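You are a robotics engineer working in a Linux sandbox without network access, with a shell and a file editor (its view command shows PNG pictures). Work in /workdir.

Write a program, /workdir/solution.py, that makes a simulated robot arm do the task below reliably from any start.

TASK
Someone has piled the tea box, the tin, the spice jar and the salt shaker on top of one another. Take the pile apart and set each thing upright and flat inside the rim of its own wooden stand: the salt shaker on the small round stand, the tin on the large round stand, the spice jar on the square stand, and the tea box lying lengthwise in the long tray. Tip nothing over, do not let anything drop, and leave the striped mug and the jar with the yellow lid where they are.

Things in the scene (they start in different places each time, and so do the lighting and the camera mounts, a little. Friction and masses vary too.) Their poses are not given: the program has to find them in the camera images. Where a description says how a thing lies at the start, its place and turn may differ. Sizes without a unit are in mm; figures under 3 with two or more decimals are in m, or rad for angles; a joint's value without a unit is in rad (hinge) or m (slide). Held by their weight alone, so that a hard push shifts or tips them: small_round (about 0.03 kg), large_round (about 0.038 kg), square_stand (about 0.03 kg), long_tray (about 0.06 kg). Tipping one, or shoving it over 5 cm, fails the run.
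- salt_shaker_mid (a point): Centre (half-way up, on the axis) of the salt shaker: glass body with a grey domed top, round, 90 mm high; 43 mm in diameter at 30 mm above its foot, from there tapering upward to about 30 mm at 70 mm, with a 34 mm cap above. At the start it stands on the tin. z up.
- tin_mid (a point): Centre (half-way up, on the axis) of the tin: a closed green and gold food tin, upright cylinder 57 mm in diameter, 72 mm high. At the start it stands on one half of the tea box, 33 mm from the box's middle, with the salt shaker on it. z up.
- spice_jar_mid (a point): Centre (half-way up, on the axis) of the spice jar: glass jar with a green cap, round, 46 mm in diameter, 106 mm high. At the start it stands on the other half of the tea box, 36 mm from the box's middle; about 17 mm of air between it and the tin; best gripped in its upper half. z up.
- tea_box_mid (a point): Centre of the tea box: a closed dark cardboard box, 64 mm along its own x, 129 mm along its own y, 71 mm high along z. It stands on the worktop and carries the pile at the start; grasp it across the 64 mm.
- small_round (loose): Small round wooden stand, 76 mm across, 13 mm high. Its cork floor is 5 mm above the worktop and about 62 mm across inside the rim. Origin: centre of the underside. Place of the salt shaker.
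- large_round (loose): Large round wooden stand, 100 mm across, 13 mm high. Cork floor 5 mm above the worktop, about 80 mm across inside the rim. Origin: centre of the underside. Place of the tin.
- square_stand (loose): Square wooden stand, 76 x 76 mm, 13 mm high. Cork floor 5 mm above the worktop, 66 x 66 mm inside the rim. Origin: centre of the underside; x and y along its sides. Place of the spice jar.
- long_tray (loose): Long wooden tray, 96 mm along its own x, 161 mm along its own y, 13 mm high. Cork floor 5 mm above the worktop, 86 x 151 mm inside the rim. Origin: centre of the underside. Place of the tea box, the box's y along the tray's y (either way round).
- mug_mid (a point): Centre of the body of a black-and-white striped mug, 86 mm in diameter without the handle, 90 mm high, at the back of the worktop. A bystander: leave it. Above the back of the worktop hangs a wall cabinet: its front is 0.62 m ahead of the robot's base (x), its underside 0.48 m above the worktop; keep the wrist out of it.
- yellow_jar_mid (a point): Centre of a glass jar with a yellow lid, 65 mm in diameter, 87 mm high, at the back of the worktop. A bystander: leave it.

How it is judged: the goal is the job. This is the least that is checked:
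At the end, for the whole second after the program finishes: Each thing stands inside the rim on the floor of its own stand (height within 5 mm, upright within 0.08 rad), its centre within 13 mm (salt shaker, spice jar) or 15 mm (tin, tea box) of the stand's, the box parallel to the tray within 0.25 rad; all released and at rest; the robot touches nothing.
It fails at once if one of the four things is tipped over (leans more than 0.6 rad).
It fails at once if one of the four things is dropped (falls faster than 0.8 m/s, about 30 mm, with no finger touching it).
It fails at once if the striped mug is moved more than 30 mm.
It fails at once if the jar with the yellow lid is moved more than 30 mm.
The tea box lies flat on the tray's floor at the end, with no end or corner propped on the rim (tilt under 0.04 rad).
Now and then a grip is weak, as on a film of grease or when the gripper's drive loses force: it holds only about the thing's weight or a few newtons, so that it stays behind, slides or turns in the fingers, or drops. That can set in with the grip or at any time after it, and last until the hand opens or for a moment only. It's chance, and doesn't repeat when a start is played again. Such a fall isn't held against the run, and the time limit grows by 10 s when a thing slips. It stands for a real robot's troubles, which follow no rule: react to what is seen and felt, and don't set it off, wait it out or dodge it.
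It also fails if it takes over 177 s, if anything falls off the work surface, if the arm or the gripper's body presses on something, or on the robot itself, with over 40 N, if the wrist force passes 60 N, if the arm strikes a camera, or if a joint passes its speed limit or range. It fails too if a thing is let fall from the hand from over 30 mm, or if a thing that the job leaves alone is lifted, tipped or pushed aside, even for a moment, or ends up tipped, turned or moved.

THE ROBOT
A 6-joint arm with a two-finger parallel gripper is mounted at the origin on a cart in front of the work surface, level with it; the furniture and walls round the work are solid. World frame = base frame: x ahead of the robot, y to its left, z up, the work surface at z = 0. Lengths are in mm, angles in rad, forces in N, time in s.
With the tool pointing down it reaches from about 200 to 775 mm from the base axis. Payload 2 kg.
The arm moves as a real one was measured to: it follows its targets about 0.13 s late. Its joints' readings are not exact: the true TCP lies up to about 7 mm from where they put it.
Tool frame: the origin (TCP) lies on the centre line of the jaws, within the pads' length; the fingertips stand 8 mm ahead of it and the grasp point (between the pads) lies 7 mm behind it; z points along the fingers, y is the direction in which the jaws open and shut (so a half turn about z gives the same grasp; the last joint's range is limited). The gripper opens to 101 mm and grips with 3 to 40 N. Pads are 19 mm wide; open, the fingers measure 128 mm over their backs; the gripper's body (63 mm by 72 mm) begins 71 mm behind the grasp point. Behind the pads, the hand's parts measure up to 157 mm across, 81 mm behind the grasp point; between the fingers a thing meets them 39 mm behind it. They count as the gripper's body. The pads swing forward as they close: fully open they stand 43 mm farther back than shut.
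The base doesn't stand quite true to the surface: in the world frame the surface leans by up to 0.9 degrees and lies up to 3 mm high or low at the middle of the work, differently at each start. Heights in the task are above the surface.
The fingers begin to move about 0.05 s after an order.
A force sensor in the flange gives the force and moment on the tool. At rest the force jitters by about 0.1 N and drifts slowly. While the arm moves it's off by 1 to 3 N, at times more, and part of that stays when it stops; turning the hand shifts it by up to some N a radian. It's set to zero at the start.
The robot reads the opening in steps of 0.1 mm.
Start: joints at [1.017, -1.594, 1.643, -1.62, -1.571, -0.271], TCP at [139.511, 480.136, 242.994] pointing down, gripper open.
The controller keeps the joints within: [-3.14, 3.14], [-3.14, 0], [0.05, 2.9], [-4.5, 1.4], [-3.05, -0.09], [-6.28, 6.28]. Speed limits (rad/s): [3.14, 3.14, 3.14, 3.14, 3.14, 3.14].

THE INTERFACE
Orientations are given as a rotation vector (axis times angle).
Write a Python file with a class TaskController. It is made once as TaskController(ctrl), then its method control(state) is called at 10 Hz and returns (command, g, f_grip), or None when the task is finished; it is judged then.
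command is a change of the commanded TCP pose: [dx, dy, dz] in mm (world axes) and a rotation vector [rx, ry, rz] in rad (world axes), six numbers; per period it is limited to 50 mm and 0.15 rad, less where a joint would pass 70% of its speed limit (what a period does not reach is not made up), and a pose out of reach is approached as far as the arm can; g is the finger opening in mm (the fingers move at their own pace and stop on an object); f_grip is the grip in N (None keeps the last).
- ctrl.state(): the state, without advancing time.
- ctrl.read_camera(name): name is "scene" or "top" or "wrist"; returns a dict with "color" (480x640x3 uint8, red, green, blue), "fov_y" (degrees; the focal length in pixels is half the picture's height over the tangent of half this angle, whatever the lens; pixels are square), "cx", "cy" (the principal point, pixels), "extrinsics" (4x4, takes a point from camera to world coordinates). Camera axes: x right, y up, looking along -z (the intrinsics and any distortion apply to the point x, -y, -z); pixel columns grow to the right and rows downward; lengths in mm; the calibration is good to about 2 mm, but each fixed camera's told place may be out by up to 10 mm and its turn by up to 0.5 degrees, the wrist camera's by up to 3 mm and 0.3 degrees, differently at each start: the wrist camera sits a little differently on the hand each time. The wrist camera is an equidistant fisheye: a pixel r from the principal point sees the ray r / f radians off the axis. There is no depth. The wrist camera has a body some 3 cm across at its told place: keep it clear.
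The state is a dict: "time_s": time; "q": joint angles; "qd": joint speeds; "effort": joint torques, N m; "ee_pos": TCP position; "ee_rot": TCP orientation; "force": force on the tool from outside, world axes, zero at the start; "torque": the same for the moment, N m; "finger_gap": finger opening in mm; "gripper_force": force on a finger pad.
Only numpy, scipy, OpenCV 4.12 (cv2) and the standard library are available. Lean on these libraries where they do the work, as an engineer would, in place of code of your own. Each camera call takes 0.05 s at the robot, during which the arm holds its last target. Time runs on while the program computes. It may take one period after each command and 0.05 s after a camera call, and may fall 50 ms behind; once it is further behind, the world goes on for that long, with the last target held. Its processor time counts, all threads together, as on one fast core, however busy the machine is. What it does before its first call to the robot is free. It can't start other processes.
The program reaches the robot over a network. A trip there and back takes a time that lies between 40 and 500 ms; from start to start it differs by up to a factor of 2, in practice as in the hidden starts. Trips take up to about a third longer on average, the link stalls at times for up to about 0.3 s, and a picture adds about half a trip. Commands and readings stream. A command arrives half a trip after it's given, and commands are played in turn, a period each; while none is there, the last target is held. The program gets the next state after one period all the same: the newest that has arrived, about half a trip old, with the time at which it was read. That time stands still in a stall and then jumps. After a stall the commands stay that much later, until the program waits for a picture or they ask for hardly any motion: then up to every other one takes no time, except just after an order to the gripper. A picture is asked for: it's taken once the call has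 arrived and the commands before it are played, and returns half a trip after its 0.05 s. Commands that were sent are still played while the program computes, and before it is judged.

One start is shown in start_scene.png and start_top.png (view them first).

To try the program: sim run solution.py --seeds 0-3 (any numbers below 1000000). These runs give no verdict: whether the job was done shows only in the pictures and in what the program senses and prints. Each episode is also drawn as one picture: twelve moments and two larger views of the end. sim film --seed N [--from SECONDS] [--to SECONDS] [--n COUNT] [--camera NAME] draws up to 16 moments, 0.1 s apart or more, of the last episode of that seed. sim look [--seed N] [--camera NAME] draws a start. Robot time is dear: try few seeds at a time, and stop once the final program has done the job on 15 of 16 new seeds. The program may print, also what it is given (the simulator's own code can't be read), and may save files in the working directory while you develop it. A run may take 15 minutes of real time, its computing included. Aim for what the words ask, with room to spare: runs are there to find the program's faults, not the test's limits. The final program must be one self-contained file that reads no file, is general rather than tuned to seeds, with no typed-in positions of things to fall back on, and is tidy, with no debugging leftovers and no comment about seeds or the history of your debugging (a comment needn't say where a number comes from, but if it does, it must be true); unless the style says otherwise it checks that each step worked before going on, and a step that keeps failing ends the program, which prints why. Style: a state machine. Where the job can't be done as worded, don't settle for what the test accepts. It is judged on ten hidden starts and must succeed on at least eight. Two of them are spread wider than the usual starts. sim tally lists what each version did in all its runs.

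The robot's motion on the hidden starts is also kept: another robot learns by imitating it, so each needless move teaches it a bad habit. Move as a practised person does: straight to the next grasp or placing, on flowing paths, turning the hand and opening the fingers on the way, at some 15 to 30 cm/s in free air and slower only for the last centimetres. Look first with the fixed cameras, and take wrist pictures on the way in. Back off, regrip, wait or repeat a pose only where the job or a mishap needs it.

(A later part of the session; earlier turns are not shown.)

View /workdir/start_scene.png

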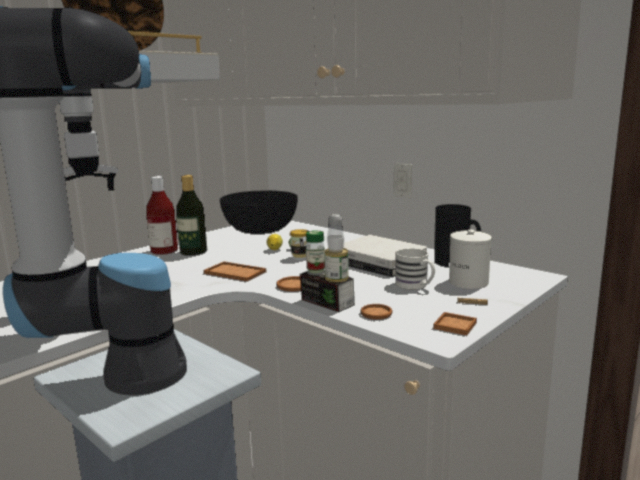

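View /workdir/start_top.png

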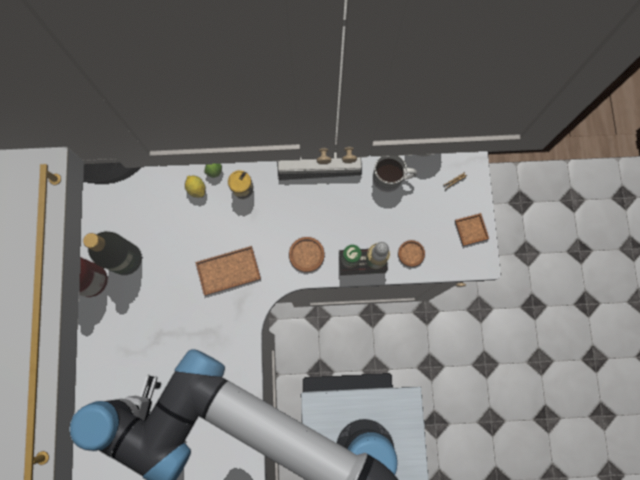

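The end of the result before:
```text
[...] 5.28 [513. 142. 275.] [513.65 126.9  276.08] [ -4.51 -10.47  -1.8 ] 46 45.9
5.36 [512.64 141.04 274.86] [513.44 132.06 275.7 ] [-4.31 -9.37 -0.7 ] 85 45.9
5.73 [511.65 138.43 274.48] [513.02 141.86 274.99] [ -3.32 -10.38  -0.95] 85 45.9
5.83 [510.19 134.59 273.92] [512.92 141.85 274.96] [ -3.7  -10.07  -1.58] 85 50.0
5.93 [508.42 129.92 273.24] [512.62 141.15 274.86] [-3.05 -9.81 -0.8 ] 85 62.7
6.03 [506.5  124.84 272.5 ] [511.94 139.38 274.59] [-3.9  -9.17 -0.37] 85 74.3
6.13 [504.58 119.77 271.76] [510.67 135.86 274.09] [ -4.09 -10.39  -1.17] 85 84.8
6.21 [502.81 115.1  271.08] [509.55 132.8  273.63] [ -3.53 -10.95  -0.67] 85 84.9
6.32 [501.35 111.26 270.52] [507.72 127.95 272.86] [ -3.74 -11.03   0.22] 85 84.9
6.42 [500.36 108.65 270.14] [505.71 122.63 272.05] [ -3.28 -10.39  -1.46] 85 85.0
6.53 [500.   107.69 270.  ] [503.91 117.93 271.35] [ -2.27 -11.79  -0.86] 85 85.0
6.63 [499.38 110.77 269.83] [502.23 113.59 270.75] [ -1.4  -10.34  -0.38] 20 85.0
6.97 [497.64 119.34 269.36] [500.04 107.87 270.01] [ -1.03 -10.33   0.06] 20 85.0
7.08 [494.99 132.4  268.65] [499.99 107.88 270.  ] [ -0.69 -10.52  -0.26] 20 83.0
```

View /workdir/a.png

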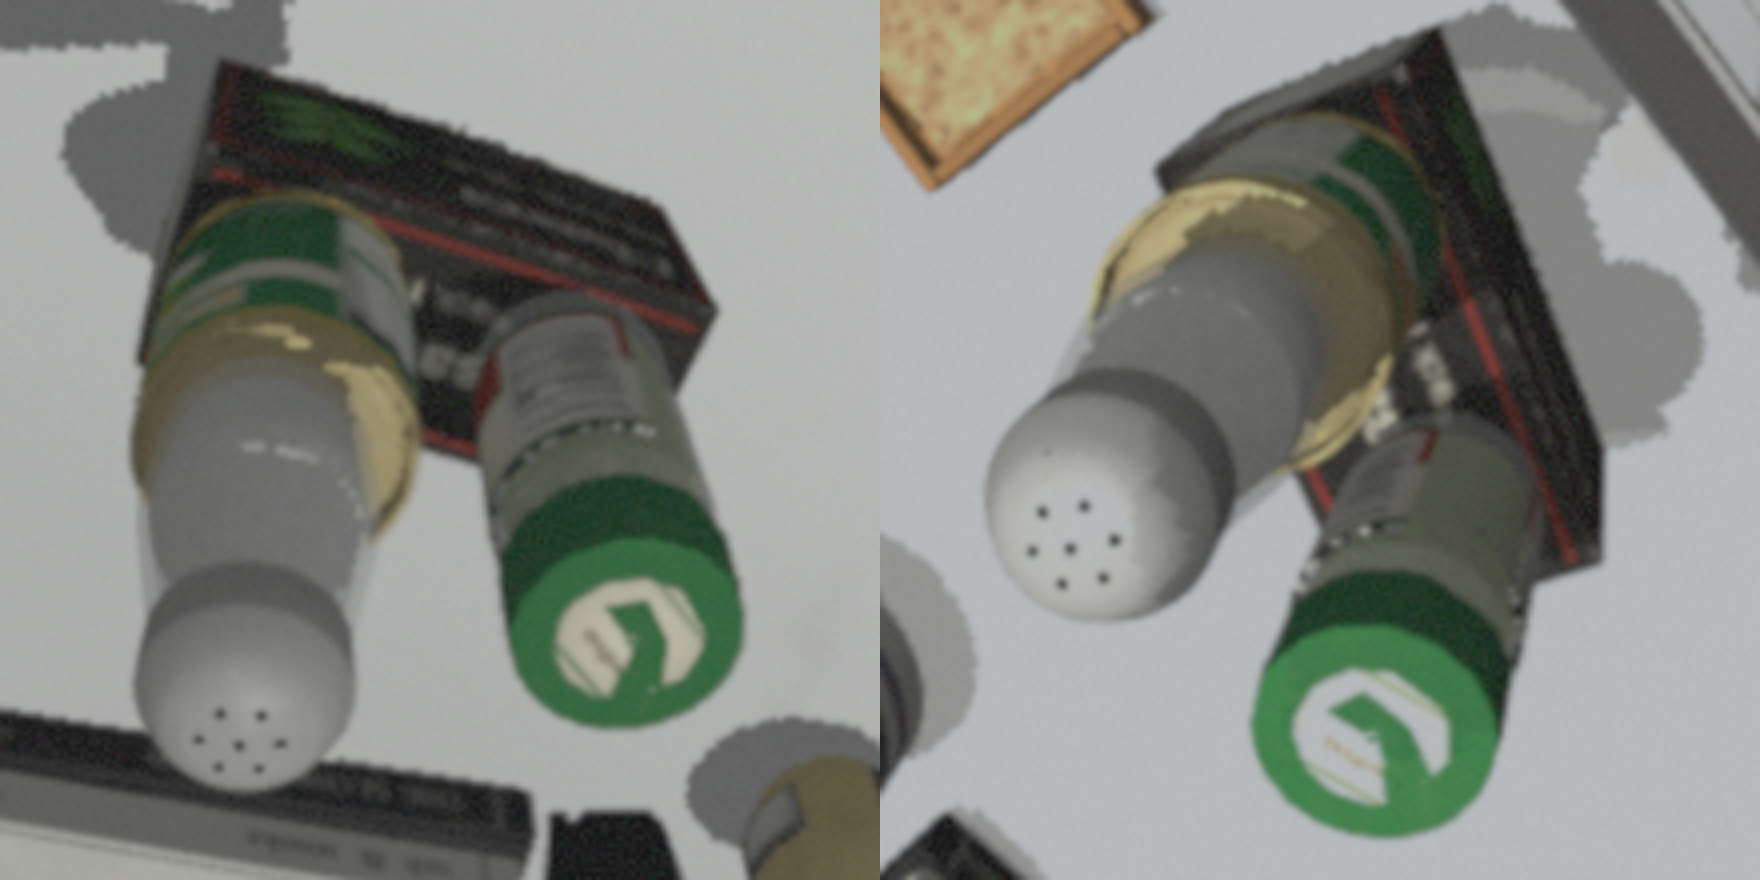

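```bash
cd /workdir; mkdir -p src; cat > src/a_vision.py <<'E'
import cv2
import numpy as np
from scipy.interpolate import BSpline
from scipy.optimize import linear_sum_assignment
from scipy.spatial.transform import Rotation

cv2.setNumThreads(1)

UP = np.array([0.0, 0.0, 1.0])


def heading(angle):
    """Level unit vector(s) at the given angle from the x axis."""
    return np.stack([np.cos(angle), np.sin(angle), np.zeros_like(angle)], -1)


def turned(yaw):
    """Rotation matrix of a turn about the vertical."""
    return Rotation.from_rotvec(yaw * UP).as_matrix()


def wrap(angle, period=2 * np.pi):
    return (angle + period / 2) % period - period / 2


def smoothstep(u):
    u = np.clip(u, 0.0, 1.0)
    return u * u * (3 - 2 * u)


# ---------------------------------------------------------------- shapes

# What is known of an edge: nothing, or which quality is stronger on its inner side.
ANY, WARM, GREEN, DARK = range(4)


class Lathe:
    """A round solid: a profile of (height, radius, cue of the side above that height),
    and the circles (height, radius, cue) that show on it."""

    def __init__(self, profile, circles):
        self.z, self.r, self.cues = np.array(profile, float).T
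        self.circles = circles
        self.height = self.z[-1]
        self.radius = self.r.max()

    def distance(self, p):
        """Signed distance of points, in the solid's own frame, from its surface."""
        side = np.hypot(p[..., 0], p[..., 1]) - np.interp(p[..., 2], self.z, self.r)
        ends = np.abs(p[..., 2] - self.height / 2) - self.height / 2
        return np.hypot(np.maximum(side, 0), np.maximum(ends, 0)) + np.minimum(np.maximum(side, ends), 0)

    def outline(self, eye):
        """Rows of edge point, tangent, outward direction and cue, as seen from eye."""
        z = np.arange(1.0, self.height, 2.5)
        band = np.searchsorted(self.z, z) - 1
        r = np.interp(z, self.z, self.r)
        slope = (np.diff(self.r) / np.diff(self.z))[band]
        cosine = (r + slope * (eye[2] - z)) / np.hypot(eye[0], eye[1])
        rows = []
        for sign in (-1, 1):
            out = heading(np.arctan2(eye[1], eye[0]) + sign * np.arccos(np.clip(cosine, -1, 1)))
            side = np.c_[out * r[:, None] + np.outer(z, UP), out * slope[:, None] + UP, out, self.cues[band]]
            rows.append(side[np.abs(cosine) < 1])
        for height, radius, cue in self.circles:
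            angle = np.linspace(0, 2 * np.pi, int(2 * radius), endpoint=False)
            out = heading(angle)
            rows.append(np.c_[out * radius + height * UP, heading(angle + np.pi / 2), out, np.full(len(out), cue)])
        return np.vstack(rows)


class Block:
    """A cuboid, of which the silhouette is used."""

    def __init__(self, size, cue):
        self.half = np.array(size) / 2
        self.cue = cue
        self.height = size[2]
        self.radius = np.hypot(*self.half[:2])

    def distance(self, p):
        q = np.abs(p - self.half[2] * UP) - self.half
        return np.linalg.norm(np.maximum(q, 0), axis=-1) + np.minimum(q.max(-1), 0)

    def outline(self, eye):
        centre, axes, rows = self.half[2] * UP, np.eye(3), []
        for i in range(3):
            along = np.arange(3 - self.half[i], self.half[i] - 2, 4.0)
            for a in (axes[i - 1], -axes[i - 1]):
                for b in (axes[i - 2], -axes[i - 2]):
                    middle = centre + (a + b) * self.half
                    if ((eye - middle) @ a) * ((eye - middle) @ b) < 0:
                        rest = np.tile(np.r_[axes[i], a + b, self.cue], (len(along), 1))
                        rows.append(np.c_[middle + np.outer(along, axes[i]), rest])
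        return np.vstack(rows)


class Body:
    """A shape somewhere in the world; pos is the centre of its underside."""

    def __init__(self, shape, pos, rot=np.eye(3)):
        self.shape, self.pos, self.rot = shape, np.array(pos, float), rot

    def local(self, points):
        return (points - self.pos) @ self.rot

    def distance(self, points):
        return self.shape.distance(self.local(points))

    @property
    def yaw(self):
        return np.arctan2(self.rot[1, 0], self.rot[0, 0])

    @property
    def lean(self):
        return np.arccos(np.clip(self.rot[2, 2], -1, 1))

    @property
    def middle(self):
        return self.pos + self.rot[:, 2] * self.shape.height / 2


def round_stand(radius):
    return Lathe([(0, radius, WARM), (13, radius, WARM)], [(0, radius, WARM), (13, radius, WARM)])


SHAPES = {
    "salt shaker": Lathe(
        [(0, 19, ANY), (8, 21.5, ANY), (30, 21.5, ANY), (70, 15, ANY), (70.1, 17, ANY), (79, 17, ANY),
         (83, 15.5, ANY), (86, 12.5, ANY), (88.5, 7.5, ANY), (90, 1, ANY)],
        [(70.1, 17, ANY), (83, 15.5, ANY)]),
    "spice jar": Lathe([(0, 23, ANY), (89, 23, GREEN), (106, 23, GREEN)],
                       [(0, 23, ANY), (89, 23, ANY), (106, 23, ANY)]),
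    "tin": Lathe([(0, 28.5, ANY), (72, 28.5, ANY)], [(0, 28.5, ANY), (72, 28.5, WARM)]),
    "tea box": Block((64, 129, 71), DARK),
    "small round stand": round_stand(38),
    "large round stand": round_stand(50),
    "square stand": Block((76, 76, 13), WARM),
    "long tray": Block((96, 161, 13), WARM),
}


# ---------------------------------------------------------------- pictures

def qualities(rgb):
    """Warmth, greenness and brightness of white-balanced colours; shadows barely alter the first two."""
    r, g, b = rgb[..., 0], rgb[..., 1], rgb[..., 2]
    total = r + g + b
    return (r - b) / (total + 0.15), (g - np.maximum(r, b)) / (total + 0.15), total / 3


class Picture:
    """A calibrated camera picture, scaled so that the worktop is white."""

    def __init__(self, shot, fisheye=False):
        image = shot["color"]
        pixels = image[::8, ::8].reshape(-1, 3).astype(np.float32)
        brightness = pixels.sum(1)
        self.rgb = image / np.median(pixels[brightness >= np.percentile(brightness, 80)], axis=0)
        self.focal = image.shape[0] / 2 / np.tan(np.radians(shot["fov_y"]) / 2)
        self.centre = np.array([shot["cx"], shot["cy"]])
        self.axes = np.asarray(shot["extrinsics"])[:3, :3] * [1, -1, -1]
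        self.eye = np.asarray(shot["extrinsics"])[:3, 3]
        self.fisheye = fisheye

    def project(self, points):
        p = (points - self.eye) @ self.axes
        off_axis = np.hypot(p[..., 0], p[..., 1]) + 1e-9
        scale = np.arctan2(off_axis, p[..., 2]) / off_axis if self.fisheye else 1 / p[..., 2]
        return self.centre + self.focal * p[..., :2] * scale[..., None]

    def sample(self, pixels):
        return cv2.remap(self.rgb, pixels.astype(np.float32), None, cv2.INTER_LINEAR,
                         borderMode=cv2.BORDER_REPLICATE)

    def contrast(self, pixels, normals, cues, span):
        """How much edges at pixels (edge by candidate) look as their cues say, from 0 to 1."""
        inner = self.sample(pixels - span * normals[:, None])
        outer = self.sample(pixels + span * normals[:, None])
        a, b = qualities(inner), qualities(outer)
        level = a[2] + b[2] + 0.3
        step = np.choose(cues[:, None], [np.linalg.norm(inner - outer, axis=-1) / level, 1.5 * (a[0] - b[0]),
                                         1.5 * (a[1] - b[1]), (b[2] - a[2]) / level])
        step = np.maximum(step, 0) ** 2
        return step / (step + 0.07 ** 2)


class Edges:
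    """The edges of a body that a picture should show, other bodies being in the way."""

    def __init__(self, picture, body, others):
        rows = body.shape.outline(body.local(picture.eye))
        points = rows[:, :3] @ body.rot.T + body.pos
        sight = picture.eye - points
        sight /= np.linalg.norm(sight, axis=1, keepdims=True)
        probes = points[:, None] + sight[:, None] * np.r_[2, 4:250:7][:, None]
        pixels = picture.project(points)
        seen = (np.abs(pixels - (320, 240)) < (312, 232)).all(1)
        seen &= body.distance(probes[:, :8]).min(1) > -0.3
        for other in others:
            seen &= other.distance(probes).min(1) > 1.0
        rows, self.points, self.pixels = rows[seen], points[seen], pixels[seen]
        self.cues = rows[:, 9].astype(int)
        # pixel shift of each point per mm along the world axes
        self.flow = picture.project(self.points[:, None] + np.eye(3)) - self.pixels[:, None]
        tangent, outward = (np.einsum("ni,nij->nj", rows[:, k:k + 3] @ body.rot.T, self.flow) for k in (3, 6))
        normals = tangent[:, ::-1] * (1, -1) / (np.linalg.norm(tangent, axis=1, keepdims=True) + 1e-9)
        self.normals = normals * np.sign((normals * outward).sum(1, keepdims=True))


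def search(picture, body, others, shifts):
    """The body moved by the one of the shifts at which its edges match the picture best."""
    edges = Edges(picture, body, others)
    if len(edges.points) < MIN_EDGE_POINTS:
        return body
    some = slice(None, None, 2)
    pixels = edges.pixels[some, None] + shifts @ edges.flow[some]
    score = picture.contrast(pixels, edges.normals[some], edges.cues[some], 2.5).mean(0)
    return Body(body.shape, body.pos + shifts[np.argmax(score)], body.rot)


def level_shifts(reach):
    steps = np.arange(-reach, reach + 1, 2.0)
    shifts = np.stack(np.meshgrid(steps, steps, [0.0]), -1).reshape(-1, 3)
    return shifts[np.linalg.norm(shifts, axis=1) <= reach]


MIN_EDGE_POINTS = 20


def refine(picture, bodies, others, freedom, windows=(8, 5, 3, 3)):
    """Move the bodies, as one rigid group, onto the nearest edges in the picture.

    freedom has a row (shift in mm, turn in rad about the group's middle) for each way the group may
    move, as long as that move is likely. Returns the moved bodies and the share of edges that agree."""
    pivot = np.mean([body.middle for body in bodies], axis=0)
    moved, agreement = np.zeros(len(freedom)), 0.0
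    for window in windows:
        parts = [Edges(picture, body, others + [b for b in bodies if b is not body]) for body in bodies]
        points, pixels, normals, flow, cues = (np.concatenate([getattr(part, key) for part in parts])
                                               for key in ("points", "pixels", "normals", "flow", "cues"))
        if len(points) < MIN_EDGE_POINTS:
            return bodies, 0.0
        offsets = np.arange(-window, window + 0.1, 0.5)
        line = pixels[:, None] + offsets[:, None] * normals[:, None]
        gradient = np.linalg.norm(picture.sample(line + normals[:, None]) - picture.sample(line - normals[:, None]),
                                  axis=-1)
        gradient = cv2.blur(gradient, (3, 1))
        strength = picture.contrast(line, normals, cues, 2.0)
        strength *= (gradient > np.roll(gradient, 1, 1)) & (gradient >= np.roll(gradient, -1, 1))
        strength *= gradient / (gradient + 0.04)
        strength[:, [0, -1]] = 0
        best = np.argmax(strength * np.exp(-(offsets / window) ** 2), axis=1)
        error, trust = offsets[best], strength[np.arange(len(best)), best]

        push = np.einsum("nij,nj->ni", flow, normals)
        jacobian = np.c_[push, np.cross(points - pivot, push)] @ freedom.T
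        step = np.zeros(len(freedom))
        for scale in (window, window / 2, window / 3, window / 3):
            weight = 0.25 * trust / (1 + ((error - jacobian @ step) / scale) ** 2) ** 2
            step = np.linalg.solve((jacobian.T * weight) @ jacobian + np.eye(len(freedom)),
                                   jacobian.T @ (weight * error) - moved)
        agreement = np.mean((trust > 0.15) & (np.abs(error - jacobian @ step) < 1.5))
        moved += step
        shift, turn = (step @ freedom)[:3], Rotation.from_rotvec((step @ freedom)[3:]).as_matrix()
        bodies = [Body(b.shape, pivot + shift + turn @ (b.pos - pivot), turn @ b.rot) for b in bodies]
        pivot = pivot + shift
    return bodies, agreement


def standing(slide, rise, turn):
    """The freedom of something that stands on a level surface."""
    return np.diag([slide, slide, rise, 0, 0, turn])[[0, 1, 2, 5]]
E
cat > t2.py <<'E'
import pickle,time,sys
exec(open('src/a_vision.py').read())
np.set_printoptions(precision=1,suppress=True,linewidth=200)
def draw(pic,bodies,others,im,k=3):
    for b in bodies:
        e=Edges(pic,b,others+[o for o in bodies if o is not b])
        for p in e.pixels: cv2.circle(im,tuple(((p+.5)*k-.5).round().astype(int)),1,(255,0,255),-1)
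crops=[]
for f in ['756bac','4d8101','0af42c','ece0e3','d28c62']:
    d=pickle.load(open(f'data/t_{f}.pkl','rb'));o=d['o'];print(f)
    for tag,c,st,p,_ in d['pics']:
        t=time.time();pic=Picture(c,True)
        if p[2]>200:
            u=heading(o['th']);jar=np.r_[o['jar'],71]
            B=[Body(SHAPES['spice jar'],jar),Body(SHAPES['tin'],jar+69*u),Body(SHAPES['salt shaker'],jar+69*u+72*UP),Body(SHAPES['tea box'],jar+36*u-71*UP,turned(o['th']-np.pi/2))]
            j=search(pic,B[0],B[1:],level_shifts(30));dl=j.pos-B[0].pos
            B=[Body(b.shape,b.pos+dl,b.rot) for b in B]
            B,ag=refine(pic,B,[],standing(8,8,.15),(12,8,5,3,3));t=time.time()-t
            s=f'  {t:.3f} {B[3].pos} {np.degrees(B[3].yaw):.1f} ag {ag:.2f} |'
            for i in range(4):
                (b,),a=refine(pic,[B[i]],B[:i]+B[i+1:],standing(4,.01,.05),(5,3,3))
                s+=f' {((b.pos-B[i].pos)@B[3].rot)[:2]} {a:.2f}'
            print(s)
            im=cv2.resize(c['color'][...,::-1],None,fx=3,fy=3,interpolation=cv2.INTER_CUBIC);draw(pic,B,[],im)
            m=(pic.project(B[3].pos+130*UP)*3).astype(int);m=np.maximum(m,[300,400]);crops.append(im[m[1]-400:m[1]+400,m[0]-300:m[0]+300])
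        s='      '
        for n,N in zip(['small','large','square','tray'],list(SHAPES)[4:]):
            b=Body(SHAPES[N],np.r_[o[n][:2],0],turned(o[n][2]-np.pi/2))
            if (abs(pic.project(b.pos)-(320,150))<(270,120)).all():
                b=search(pic,b,[],level_shifts(30));(b,),a=refine(pic,[b],[],standing(8,8,.1));s+=f' {n} {b.pos} {np.degrees(b.yaw):.1f} {a:.2f};'
        print(s)
cv2.imwrite('a.png',np.vstack([np.hstack(crops[1:4]),np.hstack(crops[13:16])]))
E
python3 t2.py
```

View /workdir/a.png

```text
756bac
  0.093 [543.8 107.    4.7] 175.3 ag 0.61 | [-0.1 -0.2] 0.84 [ 0.2 -0. ] 0.76 [0.7 2. ] 0.54 [-4.5 -1.5] 0.90
       large [540.3 -92.4  -4.8] 0.0 0.84; square [464.3 292.1   7. ] -71.9 0.96;
  0.091 [544.8 108.3   4.7] 175.5 ag 0.61 | [0. 0.] 0.83 [0.7 0.1] 0.71 [-0.8  1.3] 0.61 [-4.2 -1.9] 0.88
       large [537.9 -88.5  -0.4] 0.0 0.74; square [465.  293.4   6.7] -72.0 0.97;
  0.076 [541.5 108.3   3.9] 174.8 ag 0.60 | [-0.1 -0.2] 0.79 [0.5 0.3] 0.73 [0.  1.1] 0.43 [-3.8 -2.2] 0.78
       square [461.6 293.1   6.4] -72.1 1.00; tray [439.2 462.7   9.2] -11.8 1.00;
  0.069 [541.4 107.3   4.1] 174.4 ag 0.62 | [-0.1 -0.1] 0.85 [0.1 0.5] 0.82 [ 0.7 -0.2] 0.42 [-3.6 -1.4] 0.78
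      
       square [458.3 290.7   6.3] -72.2 0.89; tray [435.9 461.9   8.5] -11.8 0.84;
       square [458.3 290.8   7. ] -72.1 0.96;
4d8101
  0.085 [486.6 367.3  -0.5] -20.7 ag 0.57 | [-0.2 -1.4] 0.67 [-2.2  1.2] 0.70 [ 2.  -1.4] 0.63 [0.7 0.2] 0.95
       large [521.6 144.2  -7.6] 0.0 0.86;
  0.087 [484.4 369.1   1.6] -20.7 ag 0.58 | [-0.4 -1.1] 0.66 [-0.4  0.8] 0.71 [ 1.8 -1.8] 0.54 [1.6 0.4] 0.95
       large [521.  145.6  -7.7] 0.0 0.79;
  0.079 [486.7 367.9   1.5] -20.8 ag 0.60 | [0. 0.] 0.74 [-0.2 -0.2] 0.79 [ 0.9 -2.4] 0.62 [0.9 3.2] 0.71
      
  0.071 [486.9 367.3  -1.1] -22.0 ag 0.71 | [-0.   0.1] 0.85 [-0.3 -0.7] 0.82 [0.8 0.5] 0.65 [-1.   1.1] 0.62
      
       large [526.3 147.5   2.1] 0.0 0.93; tray [501.8 -18.3   6.1] 1.1 1.00;
       large [526.8 147.4   2.3] 0.0 0.85;
0af42c
  0.084 [552.8 295.6   3.4] -13.1 ag 0.64 | [-0.1 -0.1] 0.78 [0.7 0.5] 0.79 [-0.6 -0.6] 0.59 [-0.7  0.2] 0.59
       square [525.  157.4   0.9] 88.8 0.97;
  0.078 [552.1 297.1   3.5] -11.4 ag 0.66 | [-0.1 -0.1] 0.84 [1.5 0.7] 0.78 [ 0.1 -0.2] 0.59 [-0.2 -0.1] 0.46
       square [524.5 159.3   1.5] 88.9 0.99;
  0.081 [555.4 298.4   0.1] -10.4 ag 0.58 | [-0.1  0.1] 0.71 [1.1 1.2] 0.82 [-1.  -0.6] 0.62 [3.  0.1] 0.72
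       square [524.1 158.6   3.8] 89.2 1.00;
  0.078 [552.1 294.5   3.2] -10.2 ag 0.57 | [0.1 0.7] 0.86 [ 1.3 -0.8] 0.71 [-1.3  0.4] 0.65 [ 1.4 -1.4] 0.73
      
       square [529.2 157.6   4.7] 89.0 1.00; tray [498.5 -14.3   7.7] -4.8 0.96;
       square [529.3 157.4   4.8] 89.2 1.00;
ece0e3
  0.079 [495.7 -77.2  -1.3] 168.5 ag 0.64 | [-0.  -0.1] 0.88 [ 0.1 -0.4] 0.71 [-0.8  1.2] 0.64 [-3.7 -0.8] 0.65
       small [ 514.9 -329.8   -5.1] -0.0 0.78; large [526.4 260.3  -2.1] 90.0 0.96; square [ 535.8 -218.4   -4.2] 82.3 1.00;
  0.077 [498.  -76.4  -3.5] 167.0 ag 0.67 | [0.1 0.2] 0.87 [ 2.  -0.2] 0.64 [-1.1 -0. ] 0.69 [-3.6 -1.9] 0.92
       small [ 517.  -330.8   -7.7] 0.0 0.78; large [527.4 261.2  -2.4] 90.0 0.99; square [ 536.3 -218.    -3.1] 82.5 1.00;
  0.078 [498.1 -76.4  -4.8] 165.7 ag 0.68 | [0.3 0.4] 0.90 [1.6 0.3] 0.74 [-0.6  0. ] 0.64 [-3.4 -1. ] 0.83
      
  0.078 [499.7 -77.8   0.2] 165.3 ag 0.58 | [ 0.  -0.2] 0.84 [0.4 0. ] 0.60 [-1.1 -0.1] 0.70 [ 0.1 -3.4] 0.59
      
       small [ 523.8 -329.9   -6.4] 0.0 0.97; square [ 544.1 -219.4   -1.7] 83.2 0.88;
       small [ 524.5 -329.5   -7.2] -0.0 0.95;
d28c62
  0.081 [501.  446.4  -0. ] 172.2 ag 0.66 | [-0.6 -0.4] 0.73 [0.2 0.3] 0.75 [-0.   1.5] 0.65 [-1.4 -0.9] 0.94
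       large [527.3 247.    0.5] 90.0 0.73; tray [519.1  59.5  -5.3] -2.7 1.00;
  0.075 [501.2 447.9  -0.1] 173.2 ag 0.67 | [-0.4 -0.5] 0.83 [0.3 0.7] 0.57 [0.6 0.6] 0.64 [-1.5 -1. ] 0.94
       large [528.7 247.3   0.1] 90.0 0.73;
  0.081 [498.7 448.3   0.5] 172.3 ag 0.70 | [-0.5 -0.4] 0.78 [-0.4 -0.1] 0.77 [0.7 0.2] 0.63 [-2.  -1.2] 0.79
      
  0.072 [499.7 449.5   2.7] 172.2 ag 0.72 | [-0.1  0.1] 0.85 [-0.2  0.1] 0.78 [0.1 0.2] 0.48 [ 0.5 -0.8] 0.59
      
       large [537.  247.2  -0.9] 90.0 0.88; tray [523.5  66.2   2.9] -2.5 1.00;
       large [536.9 247.1  -0.4] 90.0 0.77; tray [523.7  66.2   2.7] -2.5 1.00;
```

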